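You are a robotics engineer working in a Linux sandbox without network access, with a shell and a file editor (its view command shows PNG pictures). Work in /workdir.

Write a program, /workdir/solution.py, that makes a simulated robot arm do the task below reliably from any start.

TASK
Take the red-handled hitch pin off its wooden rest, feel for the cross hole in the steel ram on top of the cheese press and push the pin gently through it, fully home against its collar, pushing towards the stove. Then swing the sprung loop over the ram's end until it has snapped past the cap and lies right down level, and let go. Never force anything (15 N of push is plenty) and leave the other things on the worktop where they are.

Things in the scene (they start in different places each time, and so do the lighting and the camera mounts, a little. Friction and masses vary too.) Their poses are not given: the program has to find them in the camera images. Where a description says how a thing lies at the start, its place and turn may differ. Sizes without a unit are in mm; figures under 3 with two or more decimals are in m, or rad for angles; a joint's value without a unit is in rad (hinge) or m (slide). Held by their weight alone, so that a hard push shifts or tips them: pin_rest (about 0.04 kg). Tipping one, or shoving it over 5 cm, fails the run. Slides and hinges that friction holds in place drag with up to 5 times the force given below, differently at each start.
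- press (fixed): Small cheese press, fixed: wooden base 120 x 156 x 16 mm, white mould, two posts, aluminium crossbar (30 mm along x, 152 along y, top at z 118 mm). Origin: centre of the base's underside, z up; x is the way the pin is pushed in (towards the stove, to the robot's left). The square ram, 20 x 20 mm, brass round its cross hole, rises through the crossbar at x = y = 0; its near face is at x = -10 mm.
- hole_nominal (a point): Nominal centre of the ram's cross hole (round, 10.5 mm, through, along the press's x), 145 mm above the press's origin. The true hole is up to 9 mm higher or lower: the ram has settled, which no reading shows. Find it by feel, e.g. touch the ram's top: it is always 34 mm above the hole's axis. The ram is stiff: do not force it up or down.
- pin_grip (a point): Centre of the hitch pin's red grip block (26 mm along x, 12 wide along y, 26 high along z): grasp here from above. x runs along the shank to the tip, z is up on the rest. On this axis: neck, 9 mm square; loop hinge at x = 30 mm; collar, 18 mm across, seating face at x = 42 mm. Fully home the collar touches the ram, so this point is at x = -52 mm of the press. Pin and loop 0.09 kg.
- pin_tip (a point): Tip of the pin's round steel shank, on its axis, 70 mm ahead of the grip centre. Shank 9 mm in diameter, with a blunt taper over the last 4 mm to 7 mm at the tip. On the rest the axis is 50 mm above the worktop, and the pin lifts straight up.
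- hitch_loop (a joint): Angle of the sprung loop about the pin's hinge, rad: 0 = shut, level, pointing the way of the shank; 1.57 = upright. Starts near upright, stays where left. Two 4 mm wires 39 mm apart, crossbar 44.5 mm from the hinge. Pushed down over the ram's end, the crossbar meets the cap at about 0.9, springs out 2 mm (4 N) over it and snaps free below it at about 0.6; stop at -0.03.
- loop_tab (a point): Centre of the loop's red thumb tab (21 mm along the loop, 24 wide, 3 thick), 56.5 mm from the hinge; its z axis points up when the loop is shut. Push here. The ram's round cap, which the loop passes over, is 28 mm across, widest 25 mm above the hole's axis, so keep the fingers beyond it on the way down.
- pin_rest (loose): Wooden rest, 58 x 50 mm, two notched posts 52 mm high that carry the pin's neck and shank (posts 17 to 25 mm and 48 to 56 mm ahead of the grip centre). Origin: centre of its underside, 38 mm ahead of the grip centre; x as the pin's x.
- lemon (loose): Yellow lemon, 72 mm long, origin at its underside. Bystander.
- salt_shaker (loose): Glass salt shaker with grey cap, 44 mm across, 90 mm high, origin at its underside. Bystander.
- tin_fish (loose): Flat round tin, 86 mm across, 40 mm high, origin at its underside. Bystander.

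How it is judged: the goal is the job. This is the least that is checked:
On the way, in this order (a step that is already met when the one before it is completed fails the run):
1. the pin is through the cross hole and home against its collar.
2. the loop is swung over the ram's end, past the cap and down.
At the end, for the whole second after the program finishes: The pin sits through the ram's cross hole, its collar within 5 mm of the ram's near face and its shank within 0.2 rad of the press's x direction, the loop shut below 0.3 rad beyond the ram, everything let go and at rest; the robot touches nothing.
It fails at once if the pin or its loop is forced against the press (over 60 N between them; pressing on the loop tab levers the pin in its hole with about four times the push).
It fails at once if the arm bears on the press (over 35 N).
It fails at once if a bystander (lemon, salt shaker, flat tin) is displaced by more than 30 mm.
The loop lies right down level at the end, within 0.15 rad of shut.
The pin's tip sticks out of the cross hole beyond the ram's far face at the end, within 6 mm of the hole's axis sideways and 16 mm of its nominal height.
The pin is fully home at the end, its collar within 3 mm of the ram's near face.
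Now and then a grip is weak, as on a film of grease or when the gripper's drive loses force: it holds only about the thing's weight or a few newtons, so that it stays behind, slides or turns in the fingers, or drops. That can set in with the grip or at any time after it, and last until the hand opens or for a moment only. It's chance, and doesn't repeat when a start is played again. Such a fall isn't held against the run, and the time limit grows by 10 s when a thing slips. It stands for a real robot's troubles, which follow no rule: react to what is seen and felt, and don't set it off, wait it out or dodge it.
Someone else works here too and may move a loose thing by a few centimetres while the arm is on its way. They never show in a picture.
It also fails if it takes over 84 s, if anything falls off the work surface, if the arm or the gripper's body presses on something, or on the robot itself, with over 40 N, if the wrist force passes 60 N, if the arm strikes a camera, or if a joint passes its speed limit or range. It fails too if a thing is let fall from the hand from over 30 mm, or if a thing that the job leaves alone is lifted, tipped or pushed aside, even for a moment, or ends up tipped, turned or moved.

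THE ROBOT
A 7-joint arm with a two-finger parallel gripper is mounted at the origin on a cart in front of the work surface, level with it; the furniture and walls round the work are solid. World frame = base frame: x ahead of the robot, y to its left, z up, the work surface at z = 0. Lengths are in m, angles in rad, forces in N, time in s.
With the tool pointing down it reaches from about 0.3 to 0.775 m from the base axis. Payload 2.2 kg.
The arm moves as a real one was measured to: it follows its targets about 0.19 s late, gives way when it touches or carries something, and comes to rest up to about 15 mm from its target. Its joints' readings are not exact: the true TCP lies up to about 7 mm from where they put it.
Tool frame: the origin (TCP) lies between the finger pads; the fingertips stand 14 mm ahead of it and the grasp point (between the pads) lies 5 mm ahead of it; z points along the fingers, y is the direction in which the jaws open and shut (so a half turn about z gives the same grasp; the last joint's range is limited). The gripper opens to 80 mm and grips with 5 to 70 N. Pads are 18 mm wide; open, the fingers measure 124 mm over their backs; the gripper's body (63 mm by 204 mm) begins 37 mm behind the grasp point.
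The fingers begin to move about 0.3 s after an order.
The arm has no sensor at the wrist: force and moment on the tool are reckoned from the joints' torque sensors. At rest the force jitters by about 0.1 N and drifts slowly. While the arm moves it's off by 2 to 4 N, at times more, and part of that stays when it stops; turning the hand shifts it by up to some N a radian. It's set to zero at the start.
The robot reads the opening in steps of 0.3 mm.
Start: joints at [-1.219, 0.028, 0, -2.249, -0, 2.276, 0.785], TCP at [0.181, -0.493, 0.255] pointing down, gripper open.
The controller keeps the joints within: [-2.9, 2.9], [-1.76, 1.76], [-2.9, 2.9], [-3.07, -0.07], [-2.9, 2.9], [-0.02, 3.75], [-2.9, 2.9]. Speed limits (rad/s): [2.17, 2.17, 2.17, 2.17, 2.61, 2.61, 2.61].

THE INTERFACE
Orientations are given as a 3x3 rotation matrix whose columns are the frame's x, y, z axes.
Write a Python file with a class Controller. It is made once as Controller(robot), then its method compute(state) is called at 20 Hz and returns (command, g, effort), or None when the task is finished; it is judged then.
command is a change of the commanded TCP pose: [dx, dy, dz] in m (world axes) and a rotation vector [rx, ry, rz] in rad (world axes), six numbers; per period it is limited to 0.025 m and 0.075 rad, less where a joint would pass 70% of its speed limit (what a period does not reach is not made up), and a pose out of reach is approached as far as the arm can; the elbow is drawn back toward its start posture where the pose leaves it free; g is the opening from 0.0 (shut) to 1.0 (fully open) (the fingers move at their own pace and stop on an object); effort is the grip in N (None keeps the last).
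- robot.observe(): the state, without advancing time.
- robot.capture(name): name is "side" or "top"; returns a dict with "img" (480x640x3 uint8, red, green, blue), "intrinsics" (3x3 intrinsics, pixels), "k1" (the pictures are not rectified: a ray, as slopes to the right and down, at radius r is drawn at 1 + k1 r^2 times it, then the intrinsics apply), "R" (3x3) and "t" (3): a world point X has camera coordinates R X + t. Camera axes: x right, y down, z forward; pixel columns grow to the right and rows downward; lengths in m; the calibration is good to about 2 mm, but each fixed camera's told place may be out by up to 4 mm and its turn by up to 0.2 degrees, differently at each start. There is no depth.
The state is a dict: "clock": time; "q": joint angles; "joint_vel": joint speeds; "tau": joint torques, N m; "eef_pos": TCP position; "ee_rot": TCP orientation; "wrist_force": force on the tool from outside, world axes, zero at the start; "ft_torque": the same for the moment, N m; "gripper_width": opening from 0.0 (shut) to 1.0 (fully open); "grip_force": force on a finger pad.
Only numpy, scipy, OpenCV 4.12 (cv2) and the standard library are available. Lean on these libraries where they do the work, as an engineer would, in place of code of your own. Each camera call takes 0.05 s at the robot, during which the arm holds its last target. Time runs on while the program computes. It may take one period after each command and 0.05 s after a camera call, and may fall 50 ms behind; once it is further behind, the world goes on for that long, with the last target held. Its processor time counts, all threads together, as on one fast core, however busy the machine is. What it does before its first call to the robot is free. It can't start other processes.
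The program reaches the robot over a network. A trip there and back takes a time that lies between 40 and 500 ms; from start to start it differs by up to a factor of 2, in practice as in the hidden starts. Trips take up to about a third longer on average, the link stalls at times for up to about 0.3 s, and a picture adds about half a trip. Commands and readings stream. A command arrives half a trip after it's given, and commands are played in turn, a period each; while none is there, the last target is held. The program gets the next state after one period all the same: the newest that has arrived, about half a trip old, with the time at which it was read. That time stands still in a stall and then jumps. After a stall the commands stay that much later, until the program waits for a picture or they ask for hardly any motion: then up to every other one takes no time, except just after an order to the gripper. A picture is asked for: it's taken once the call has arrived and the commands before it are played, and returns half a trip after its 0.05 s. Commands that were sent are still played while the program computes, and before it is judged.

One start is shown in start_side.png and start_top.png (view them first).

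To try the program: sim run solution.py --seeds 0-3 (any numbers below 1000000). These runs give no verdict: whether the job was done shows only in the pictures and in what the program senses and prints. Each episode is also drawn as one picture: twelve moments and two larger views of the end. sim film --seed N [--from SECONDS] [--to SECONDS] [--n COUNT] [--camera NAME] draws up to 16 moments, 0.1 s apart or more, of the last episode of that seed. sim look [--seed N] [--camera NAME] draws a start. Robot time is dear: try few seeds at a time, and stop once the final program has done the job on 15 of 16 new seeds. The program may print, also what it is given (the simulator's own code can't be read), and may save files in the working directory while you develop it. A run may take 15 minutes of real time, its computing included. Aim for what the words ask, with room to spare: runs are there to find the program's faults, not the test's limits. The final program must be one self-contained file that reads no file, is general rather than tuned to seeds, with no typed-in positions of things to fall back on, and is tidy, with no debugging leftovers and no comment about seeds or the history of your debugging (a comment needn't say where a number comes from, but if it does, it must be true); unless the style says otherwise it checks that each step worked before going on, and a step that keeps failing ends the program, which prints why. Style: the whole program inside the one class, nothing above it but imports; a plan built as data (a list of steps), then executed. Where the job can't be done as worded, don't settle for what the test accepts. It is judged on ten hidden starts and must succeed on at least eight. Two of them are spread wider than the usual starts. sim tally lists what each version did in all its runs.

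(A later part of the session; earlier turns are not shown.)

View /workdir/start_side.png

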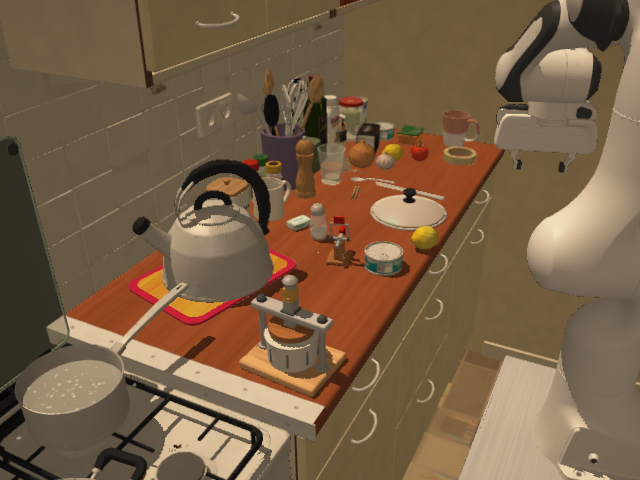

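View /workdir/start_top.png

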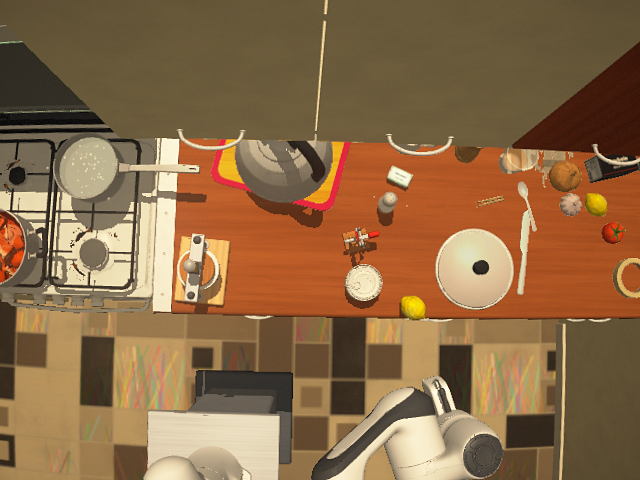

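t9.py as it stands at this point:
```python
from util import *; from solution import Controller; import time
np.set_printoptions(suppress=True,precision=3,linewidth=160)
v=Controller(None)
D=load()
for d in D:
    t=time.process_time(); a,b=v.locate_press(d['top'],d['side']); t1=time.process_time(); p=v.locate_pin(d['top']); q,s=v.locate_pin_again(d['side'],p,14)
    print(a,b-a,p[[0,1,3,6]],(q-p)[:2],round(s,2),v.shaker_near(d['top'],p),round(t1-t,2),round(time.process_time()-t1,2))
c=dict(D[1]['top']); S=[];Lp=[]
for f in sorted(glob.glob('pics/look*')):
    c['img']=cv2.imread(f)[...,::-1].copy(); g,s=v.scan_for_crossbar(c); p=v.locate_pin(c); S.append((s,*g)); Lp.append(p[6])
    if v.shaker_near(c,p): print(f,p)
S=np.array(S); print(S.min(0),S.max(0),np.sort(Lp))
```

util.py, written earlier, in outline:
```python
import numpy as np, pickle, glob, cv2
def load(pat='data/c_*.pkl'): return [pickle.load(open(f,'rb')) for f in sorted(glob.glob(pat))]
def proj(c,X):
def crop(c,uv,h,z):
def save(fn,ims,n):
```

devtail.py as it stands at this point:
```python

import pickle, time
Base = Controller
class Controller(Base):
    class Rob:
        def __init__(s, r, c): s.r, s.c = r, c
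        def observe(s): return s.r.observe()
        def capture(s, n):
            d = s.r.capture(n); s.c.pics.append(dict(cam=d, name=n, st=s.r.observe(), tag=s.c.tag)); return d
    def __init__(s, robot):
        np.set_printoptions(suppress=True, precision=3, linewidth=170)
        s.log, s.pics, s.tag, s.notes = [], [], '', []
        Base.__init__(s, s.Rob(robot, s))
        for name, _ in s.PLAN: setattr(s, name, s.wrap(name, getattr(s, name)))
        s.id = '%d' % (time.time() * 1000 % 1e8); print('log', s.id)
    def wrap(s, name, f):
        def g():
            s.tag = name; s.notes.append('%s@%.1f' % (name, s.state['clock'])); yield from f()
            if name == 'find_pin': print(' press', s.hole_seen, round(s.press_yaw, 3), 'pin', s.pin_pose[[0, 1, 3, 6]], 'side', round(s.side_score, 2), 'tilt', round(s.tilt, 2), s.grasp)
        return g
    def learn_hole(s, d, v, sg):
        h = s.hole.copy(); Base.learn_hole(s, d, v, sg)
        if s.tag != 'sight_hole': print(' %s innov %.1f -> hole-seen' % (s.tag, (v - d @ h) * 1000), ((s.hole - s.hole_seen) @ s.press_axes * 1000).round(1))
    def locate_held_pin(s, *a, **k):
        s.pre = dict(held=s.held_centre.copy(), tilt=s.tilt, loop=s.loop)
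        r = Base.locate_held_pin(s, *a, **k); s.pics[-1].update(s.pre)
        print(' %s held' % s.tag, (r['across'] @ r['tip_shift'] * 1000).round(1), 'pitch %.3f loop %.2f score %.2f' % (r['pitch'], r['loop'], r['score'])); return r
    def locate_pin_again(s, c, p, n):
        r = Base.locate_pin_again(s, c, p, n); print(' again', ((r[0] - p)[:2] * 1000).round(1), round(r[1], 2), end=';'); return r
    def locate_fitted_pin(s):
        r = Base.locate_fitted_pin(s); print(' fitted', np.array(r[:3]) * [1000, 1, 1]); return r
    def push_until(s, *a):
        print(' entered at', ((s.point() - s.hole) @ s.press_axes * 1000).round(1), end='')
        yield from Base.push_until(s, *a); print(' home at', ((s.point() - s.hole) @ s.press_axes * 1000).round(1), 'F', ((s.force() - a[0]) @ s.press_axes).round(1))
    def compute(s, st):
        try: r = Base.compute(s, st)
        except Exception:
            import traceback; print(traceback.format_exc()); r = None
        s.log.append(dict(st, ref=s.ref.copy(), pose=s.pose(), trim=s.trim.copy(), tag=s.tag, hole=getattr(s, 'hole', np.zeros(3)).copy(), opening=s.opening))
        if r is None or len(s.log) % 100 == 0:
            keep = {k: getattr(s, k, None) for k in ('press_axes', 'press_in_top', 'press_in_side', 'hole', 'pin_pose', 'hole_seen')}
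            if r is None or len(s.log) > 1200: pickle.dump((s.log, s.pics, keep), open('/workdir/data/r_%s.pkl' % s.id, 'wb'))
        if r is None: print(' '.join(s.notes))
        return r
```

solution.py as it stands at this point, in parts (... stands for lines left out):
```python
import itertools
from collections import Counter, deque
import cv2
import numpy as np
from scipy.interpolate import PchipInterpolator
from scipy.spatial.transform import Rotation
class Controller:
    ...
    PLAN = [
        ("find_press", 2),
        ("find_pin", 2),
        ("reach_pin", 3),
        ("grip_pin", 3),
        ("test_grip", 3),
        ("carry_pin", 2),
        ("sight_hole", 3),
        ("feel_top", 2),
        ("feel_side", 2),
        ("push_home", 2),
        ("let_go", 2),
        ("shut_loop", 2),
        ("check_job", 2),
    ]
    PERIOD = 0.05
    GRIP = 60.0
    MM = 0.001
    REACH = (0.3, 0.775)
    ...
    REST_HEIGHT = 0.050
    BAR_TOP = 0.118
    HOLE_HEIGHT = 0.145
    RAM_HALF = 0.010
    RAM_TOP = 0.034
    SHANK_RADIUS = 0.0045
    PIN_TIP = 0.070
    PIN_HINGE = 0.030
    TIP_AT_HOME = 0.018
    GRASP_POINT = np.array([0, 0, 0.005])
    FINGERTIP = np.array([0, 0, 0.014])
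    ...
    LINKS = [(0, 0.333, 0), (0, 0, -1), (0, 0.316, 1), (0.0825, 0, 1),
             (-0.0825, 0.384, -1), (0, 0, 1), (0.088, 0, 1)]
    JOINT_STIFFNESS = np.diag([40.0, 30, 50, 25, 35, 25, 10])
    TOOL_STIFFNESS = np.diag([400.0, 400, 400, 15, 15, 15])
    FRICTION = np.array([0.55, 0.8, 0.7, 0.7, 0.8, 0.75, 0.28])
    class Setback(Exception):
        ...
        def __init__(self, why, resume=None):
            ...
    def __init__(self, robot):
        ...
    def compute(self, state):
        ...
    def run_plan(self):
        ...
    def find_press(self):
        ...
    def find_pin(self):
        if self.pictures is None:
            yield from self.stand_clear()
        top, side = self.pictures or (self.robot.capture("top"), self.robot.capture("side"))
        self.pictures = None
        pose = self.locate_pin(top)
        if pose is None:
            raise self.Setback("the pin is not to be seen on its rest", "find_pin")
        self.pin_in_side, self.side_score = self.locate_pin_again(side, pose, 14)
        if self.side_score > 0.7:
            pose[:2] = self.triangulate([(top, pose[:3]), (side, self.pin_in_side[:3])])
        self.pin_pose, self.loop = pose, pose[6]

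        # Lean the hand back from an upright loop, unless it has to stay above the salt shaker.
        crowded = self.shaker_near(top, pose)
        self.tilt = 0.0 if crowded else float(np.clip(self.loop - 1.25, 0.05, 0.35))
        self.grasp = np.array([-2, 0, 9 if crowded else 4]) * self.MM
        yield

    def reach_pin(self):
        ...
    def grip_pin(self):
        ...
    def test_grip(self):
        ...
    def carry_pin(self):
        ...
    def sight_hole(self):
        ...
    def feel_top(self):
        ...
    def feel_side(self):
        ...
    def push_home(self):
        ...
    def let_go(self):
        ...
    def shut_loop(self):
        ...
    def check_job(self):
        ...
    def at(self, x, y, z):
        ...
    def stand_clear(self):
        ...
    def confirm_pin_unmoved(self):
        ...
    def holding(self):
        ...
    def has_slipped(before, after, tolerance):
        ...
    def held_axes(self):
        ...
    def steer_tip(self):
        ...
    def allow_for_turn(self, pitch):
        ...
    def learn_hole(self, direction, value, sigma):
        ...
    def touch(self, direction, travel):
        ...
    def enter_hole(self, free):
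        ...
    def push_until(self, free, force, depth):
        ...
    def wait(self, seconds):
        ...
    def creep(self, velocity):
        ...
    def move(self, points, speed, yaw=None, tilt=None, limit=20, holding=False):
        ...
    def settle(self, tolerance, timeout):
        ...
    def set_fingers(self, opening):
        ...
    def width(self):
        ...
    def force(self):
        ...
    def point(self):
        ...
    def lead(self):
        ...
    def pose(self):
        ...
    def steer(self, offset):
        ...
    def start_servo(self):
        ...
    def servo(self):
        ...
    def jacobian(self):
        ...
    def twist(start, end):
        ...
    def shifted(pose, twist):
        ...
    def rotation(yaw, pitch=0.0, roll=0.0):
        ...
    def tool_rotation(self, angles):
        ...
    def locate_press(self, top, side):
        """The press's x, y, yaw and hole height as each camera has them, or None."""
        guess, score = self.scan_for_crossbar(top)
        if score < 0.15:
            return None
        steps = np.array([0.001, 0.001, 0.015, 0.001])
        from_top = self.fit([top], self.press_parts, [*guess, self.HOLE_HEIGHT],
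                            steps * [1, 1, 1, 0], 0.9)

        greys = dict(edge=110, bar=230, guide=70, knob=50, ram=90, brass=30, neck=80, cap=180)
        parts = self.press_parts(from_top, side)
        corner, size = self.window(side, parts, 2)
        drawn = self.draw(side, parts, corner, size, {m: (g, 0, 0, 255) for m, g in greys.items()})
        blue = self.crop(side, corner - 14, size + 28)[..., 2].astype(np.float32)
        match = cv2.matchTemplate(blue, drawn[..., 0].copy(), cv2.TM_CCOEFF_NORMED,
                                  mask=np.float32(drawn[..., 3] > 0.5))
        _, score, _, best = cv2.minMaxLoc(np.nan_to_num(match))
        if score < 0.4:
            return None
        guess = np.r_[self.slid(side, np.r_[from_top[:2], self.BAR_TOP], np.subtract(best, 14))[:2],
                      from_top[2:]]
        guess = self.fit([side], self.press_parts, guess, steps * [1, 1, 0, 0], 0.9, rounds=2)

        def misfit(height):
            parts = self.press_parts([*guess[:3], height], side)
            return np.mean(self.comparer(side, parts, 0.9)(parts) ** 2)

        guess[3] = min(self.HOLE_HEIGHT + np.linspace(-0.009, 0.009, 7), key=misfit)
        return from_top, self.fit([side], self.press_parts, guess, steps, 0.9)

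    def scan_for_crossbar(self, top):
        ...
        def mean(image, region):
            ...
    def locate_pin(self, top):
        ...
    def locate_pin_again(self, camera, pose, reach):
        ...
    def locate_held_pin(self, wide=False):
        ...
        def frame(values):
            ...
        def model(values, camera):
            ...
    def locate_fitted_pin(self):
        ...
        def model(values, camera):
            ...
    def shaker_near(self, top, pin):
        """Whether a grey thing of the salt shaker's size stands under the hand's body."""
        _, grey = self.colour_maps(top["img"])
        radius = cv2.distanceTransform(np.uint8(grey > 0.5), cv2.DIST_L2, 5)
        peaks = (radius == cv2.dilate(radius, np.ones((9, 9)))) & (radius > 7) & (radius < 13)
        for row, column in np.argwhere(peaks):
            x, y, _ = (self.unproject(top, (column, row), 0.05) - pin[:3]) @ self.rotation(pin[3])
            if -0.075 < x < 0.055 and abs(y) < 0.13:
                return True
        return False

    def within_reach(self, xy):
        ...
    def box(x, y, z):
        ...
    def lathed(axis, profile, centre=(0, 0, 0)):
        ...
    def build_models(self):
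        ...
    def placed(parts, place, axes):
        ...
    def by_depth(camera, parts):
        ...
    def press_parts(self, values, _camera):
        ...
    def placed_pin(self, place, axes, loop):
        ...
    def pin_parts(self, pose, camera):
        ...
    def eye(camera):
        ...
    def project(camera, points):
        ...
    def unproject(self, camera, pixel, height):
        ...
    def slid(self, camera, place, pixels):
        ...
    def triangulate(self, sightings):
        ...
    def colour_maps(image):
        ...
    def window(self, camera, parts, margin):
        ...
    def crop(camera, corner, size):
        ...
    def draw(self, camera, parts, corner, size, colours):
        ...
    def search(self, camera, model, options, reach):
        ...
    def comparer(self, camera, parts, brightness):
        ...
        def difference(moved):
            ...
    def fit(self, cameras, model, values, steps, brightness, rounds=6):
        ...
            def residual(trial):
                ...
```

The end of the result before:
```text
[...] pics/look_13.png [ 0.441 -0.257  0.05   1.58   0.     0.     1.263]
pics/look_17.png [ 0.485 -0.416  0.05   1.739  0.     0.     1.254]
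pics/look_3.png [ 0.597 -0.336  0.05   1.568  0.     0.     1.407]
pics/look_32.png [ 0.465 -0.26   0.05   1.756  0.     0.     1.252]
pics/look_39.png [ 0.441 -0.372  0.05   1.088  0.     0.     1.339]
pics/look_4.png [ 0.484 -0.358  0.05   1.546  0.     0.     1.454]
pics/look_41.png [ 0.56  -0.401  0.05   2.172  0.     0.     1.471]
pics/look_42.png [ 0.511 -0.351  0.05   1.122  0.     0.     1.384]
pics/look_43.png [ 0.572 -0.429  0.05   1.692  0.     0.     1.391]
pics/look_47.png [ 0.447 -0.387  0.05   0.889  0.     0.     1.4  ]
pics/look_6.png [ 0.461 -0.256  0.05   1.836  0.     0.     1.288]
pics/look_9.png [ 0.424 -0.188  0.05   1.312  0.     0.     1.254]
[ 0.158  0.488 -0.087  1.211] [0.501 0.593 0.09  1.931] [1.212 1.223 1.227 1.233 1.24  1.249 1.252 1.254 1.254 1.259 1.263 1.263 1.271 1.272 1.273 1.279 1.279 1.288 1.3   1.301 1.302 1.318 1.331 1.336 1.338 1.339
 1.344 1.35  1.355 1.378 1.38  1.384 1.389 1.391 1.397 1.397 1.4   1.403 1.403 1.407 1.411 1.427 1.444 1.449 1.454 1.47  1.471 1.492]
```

```bash
cd /workdir; python3 - <<'E'
s=open('solution.py').read()
s=s.replace("""        for row, column in np.argwhere(peaks):
""","""        peaks &= cv2.blur(grey, (35, 35)) < 0.5
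        for row, column in np.argwhere(peaks):
""").replace("if score < 0.15:","if score < 0.05:").replace("self.loop - 1.25, 0.05","self.loop - 1.3, 0.05")
open('solution.py','w').write(s)
E
python3 t9.py | cut -c1-130 | grep -E "True|pics"; cat > go.sh <<'E'
cat solution.py devtail.py > dev.py; sim run dev.py --seeds $1
E
sh go.sh 0-1
```

```text
[ 0.534 -0.056  1.23   0.145] [-0.009  0.011 -0.001  0.006] [ 0.501 -0.407  1.649  1.221] [-0.009  0.014] 0.89 True 0.4 0.04
[ 0.52  -0.023  1.419  0.145] [ 0.001  0.001  0.    -0.007] [ 0.511 -0.45   1.062  1.459] [ 0.003 -0.   ] 0.85 True 0.4 0.05
pics/look_3.png [ 0.597 -0.336  0.05   1.568  0.     0.     1.407]
pics/look_39.png [ 0.441 -0.372  0.05   1.088  0.     0.     1.339]
pics/look_41.png [ 0.56  -0.401  0.05   2.172  0.     0.     1.471]
pics/look_42.png [ 0.511 -0.351  0.05   1.122  0.     0.     1.384]
pics/look_43.png [ 0.572 -0.429  0.05   1.692  0.     0.     1.391]
pics/look_47.png [ 0.447 -0.387  0.05   0.889  0.     0.     1.4  ]
seed 0: ran (42.58 s, 0.72 s of it while the program computed)
  peaks (forces smoothed over 0.04 s; joint_speed as a share of its limit): {'wrist_N': 9.75, 'joint_speed': 0.46}
  printed:
    log 14640170
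     again [-8.5 13.6] 0.89; press [ 0.531 -0.053  0.151] 1.229 pin [ 0.499 -0.405  1.649  1.222] side 0.89 tilt 0.0 [-0.002  0.     0.009]
     again [-0.3  0.7] 0.88; again [-0.1  0.6] 0.89; test_grip held [1.6 2.7] pitch -0.038 loop 1.18 score 0.90
     test_grip held [0.5 1.7] pitch -0.047 loop 1.17 score 0.92
     sight_hole held [5.5 5.2] pitch -0.005 loop 1.22 score 0.80
     feel_top innov -2.9 -> hole-seen [-0.1 -6.4 -3. ]
     feel_side innov 1.4 -> hole-seen [ 0.8 -5.  -2.7]
     entered at [-3.7 -0.2  0.9] home at [21.5  0.1  0.2] F [-10.7   1.2   1.2]
     fitted [ 0.781 -0.018  0.936]
    The pin is home and its loop is shut.
    find_press@0.0 find_pin@0.8 reach_pin@0.8 grip_pin@7.2 test_grip@8.2 carry_pin@9.5 sight_hole@12.0 feel_top@12.6 feel_side@16.8 push_home@20.3 let_go@28.6 shut_loop@30.4 check_job@39.3
seed 1: ran (67.48 s, 0.62 s of it while the program computed)
  peaks (forces smoothed over 0.04 s; joint_speed as a share of its limit): {'wrist_N': 9.67, 'joint_speed': 0.42}
  printed:
    log 14640170
     again [ 2.1 -8. ] 0.86; press [0.536 0.01  0.142] 1.883 pin [ 0.486 -0.391  1.593  1.417] side 0.86 tilt 0.12 [-0.002  0.     0.004]
     again [0.  0.2] 0.85; again [0.  0.9] 0.87; test_grip held [ 2.3 -7.1] pitch -0.077 loop 1.31 score 0.88
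     test_grip held [ 1.9 -8.3] pitch -0.089 loop 1.30 score 0.90
     sight_hole held [ 2.7 -8.3] pitch -0.115 loop 1.25 score 0.88
    sight_hole: the pin has turned by -0.11 rad; going back to sight_hole.
     sight_hole held [ 2.1 -1.7] pitch -0.025 loop 1.25 score 0.86
     feel_top innov 3.6 -> hole-seen [ 5.7 -0.3  3.8]
     feel_side innov -1.0 -> hole-seen [ 5.1 -1.   3.7]
     entered at [-3.6  0.3  0.5] home at [11.1 -0.5 -0.4] F [-9.1 -0.2 -1. ]
    push_home: the pin stopped 7 mm short; going back to sight_hole.
     sight_hole held [ 3.4 -2.1] pitch -0.014 loop 1.25 score 0.86
     feel_top innov 3.5 -> hole-seen [ 6.1 -1.4  3.4]
     feel_side innov -0.1 -> hole-seen [ 6.  -1.5  3.4]
     entered at [-3.6  0.8  0.7] home at [12.8 -0.3 -0.6] F [-9.2 -0.9 -1.5]
    push_home: the pin stopped 5 mm short; going back to sight_hole.
     sight_hole held [ 3.3 -1.8] pitch -0.006 loop 1.26 score 0.86
     feel_top innov 2.7 -> hole-seen [ 4.6 -1.7  2.8]
     feel_side innov 0.3 -> hole-seen [ 4.8 -1.5  2.9]
     entered at [-8.6  0.2  1.4] home at [14.  -0.3  0. ] F [-10.2  -1.2  -0.6]
    Giving up at push_home: the pin stopped 4 mm short.
    find_press@0.0 find_pin@0.7 reach_pin@0.8 grip_pin@6.9 test_grip@7.9 carry_pin@9.2 sight_hole@12.0 sight_hole@13.1 feel_top@14.2 feel_side@17.4 push_home@21.6 sight_hole@30.1 feel_top@31.6 feel_side@35.0 push_home@38.9 sight_hole@47.8 feel_top@49.3 feel_side@52.9 push_home@56.6
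seed 0 drawn, picture: /workdir/pics/film_15_0.png
seed 1 drawn, picture: /workdir/pics/film_15_1.png
2 run
```

```bash
cd /workdir; ls data | grep r_; sed -i "s/s.id = '%d' % (time.time() \* 1000 % 1e8)/s.id = '%d_%s' % (time.time() % 1e5, os.urandom(2).hex())/; s/import pickle, time/import pickle, time, os/" devtail.py
cat > show.py <<'E'
from util import *; import sys
f=glob.glob('data/r_*%s*.pkl'%sys.argv[1])[0]; log,pics,k=pickle.load(open(f,'rb'))
t0,t1=(float(x) for x in sys.argv[2:4]) if len(sys.argv)>3 else (0,99)
L=[l for l in log if t0<=l['clock']<=t1]; A=lambda n:np.array([l[n] for l in L]); F=k['press_axes']; t=A('clock')
P=(A('pose')[:,:3]-k['hole'])@F*1000
plot('a.png',t,[('pos',P.clip(-60,70)),('lead',((A('ref')-A('pose'))[:,:3]@F*1000).clip(-15,15)),('F',(A('wrist_force')-A('wrist_force')[0])@F),('trim',A('trim')[:,:3]@F*1000),('ang err',((A('pose')-A('ref'))[:,3:]*1000).clip(-40,40)),('grip',np.c_[A('gripper_width')*80,A('grip_force')])],tags=list(A('tag')))
ims=[]
for p in pics[2:]:
    c=p['cam']; st=p['st']; X=k['hole'] if p['tag']=='check_job' else k['pin_pose'][:3] if p['tag']=='find_pin' else st['eef_pos']+.02*st['ee_rot'][:,0]
    im=crop(c,proj(c,X),50,4); cv2.putText(im,'%s %.1f'%(p['tag'],st['clock']),(5,20),0,.6,(255,255,255)); ims.append(im)
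save('b.png',ims[-16:],4)
E
python3 show.py 1464 12 70
```

View /workdir/a.png

View /workdir/b.png

View /workdir/pics/film_15_0.png

```text
r_14640170.pkl
```

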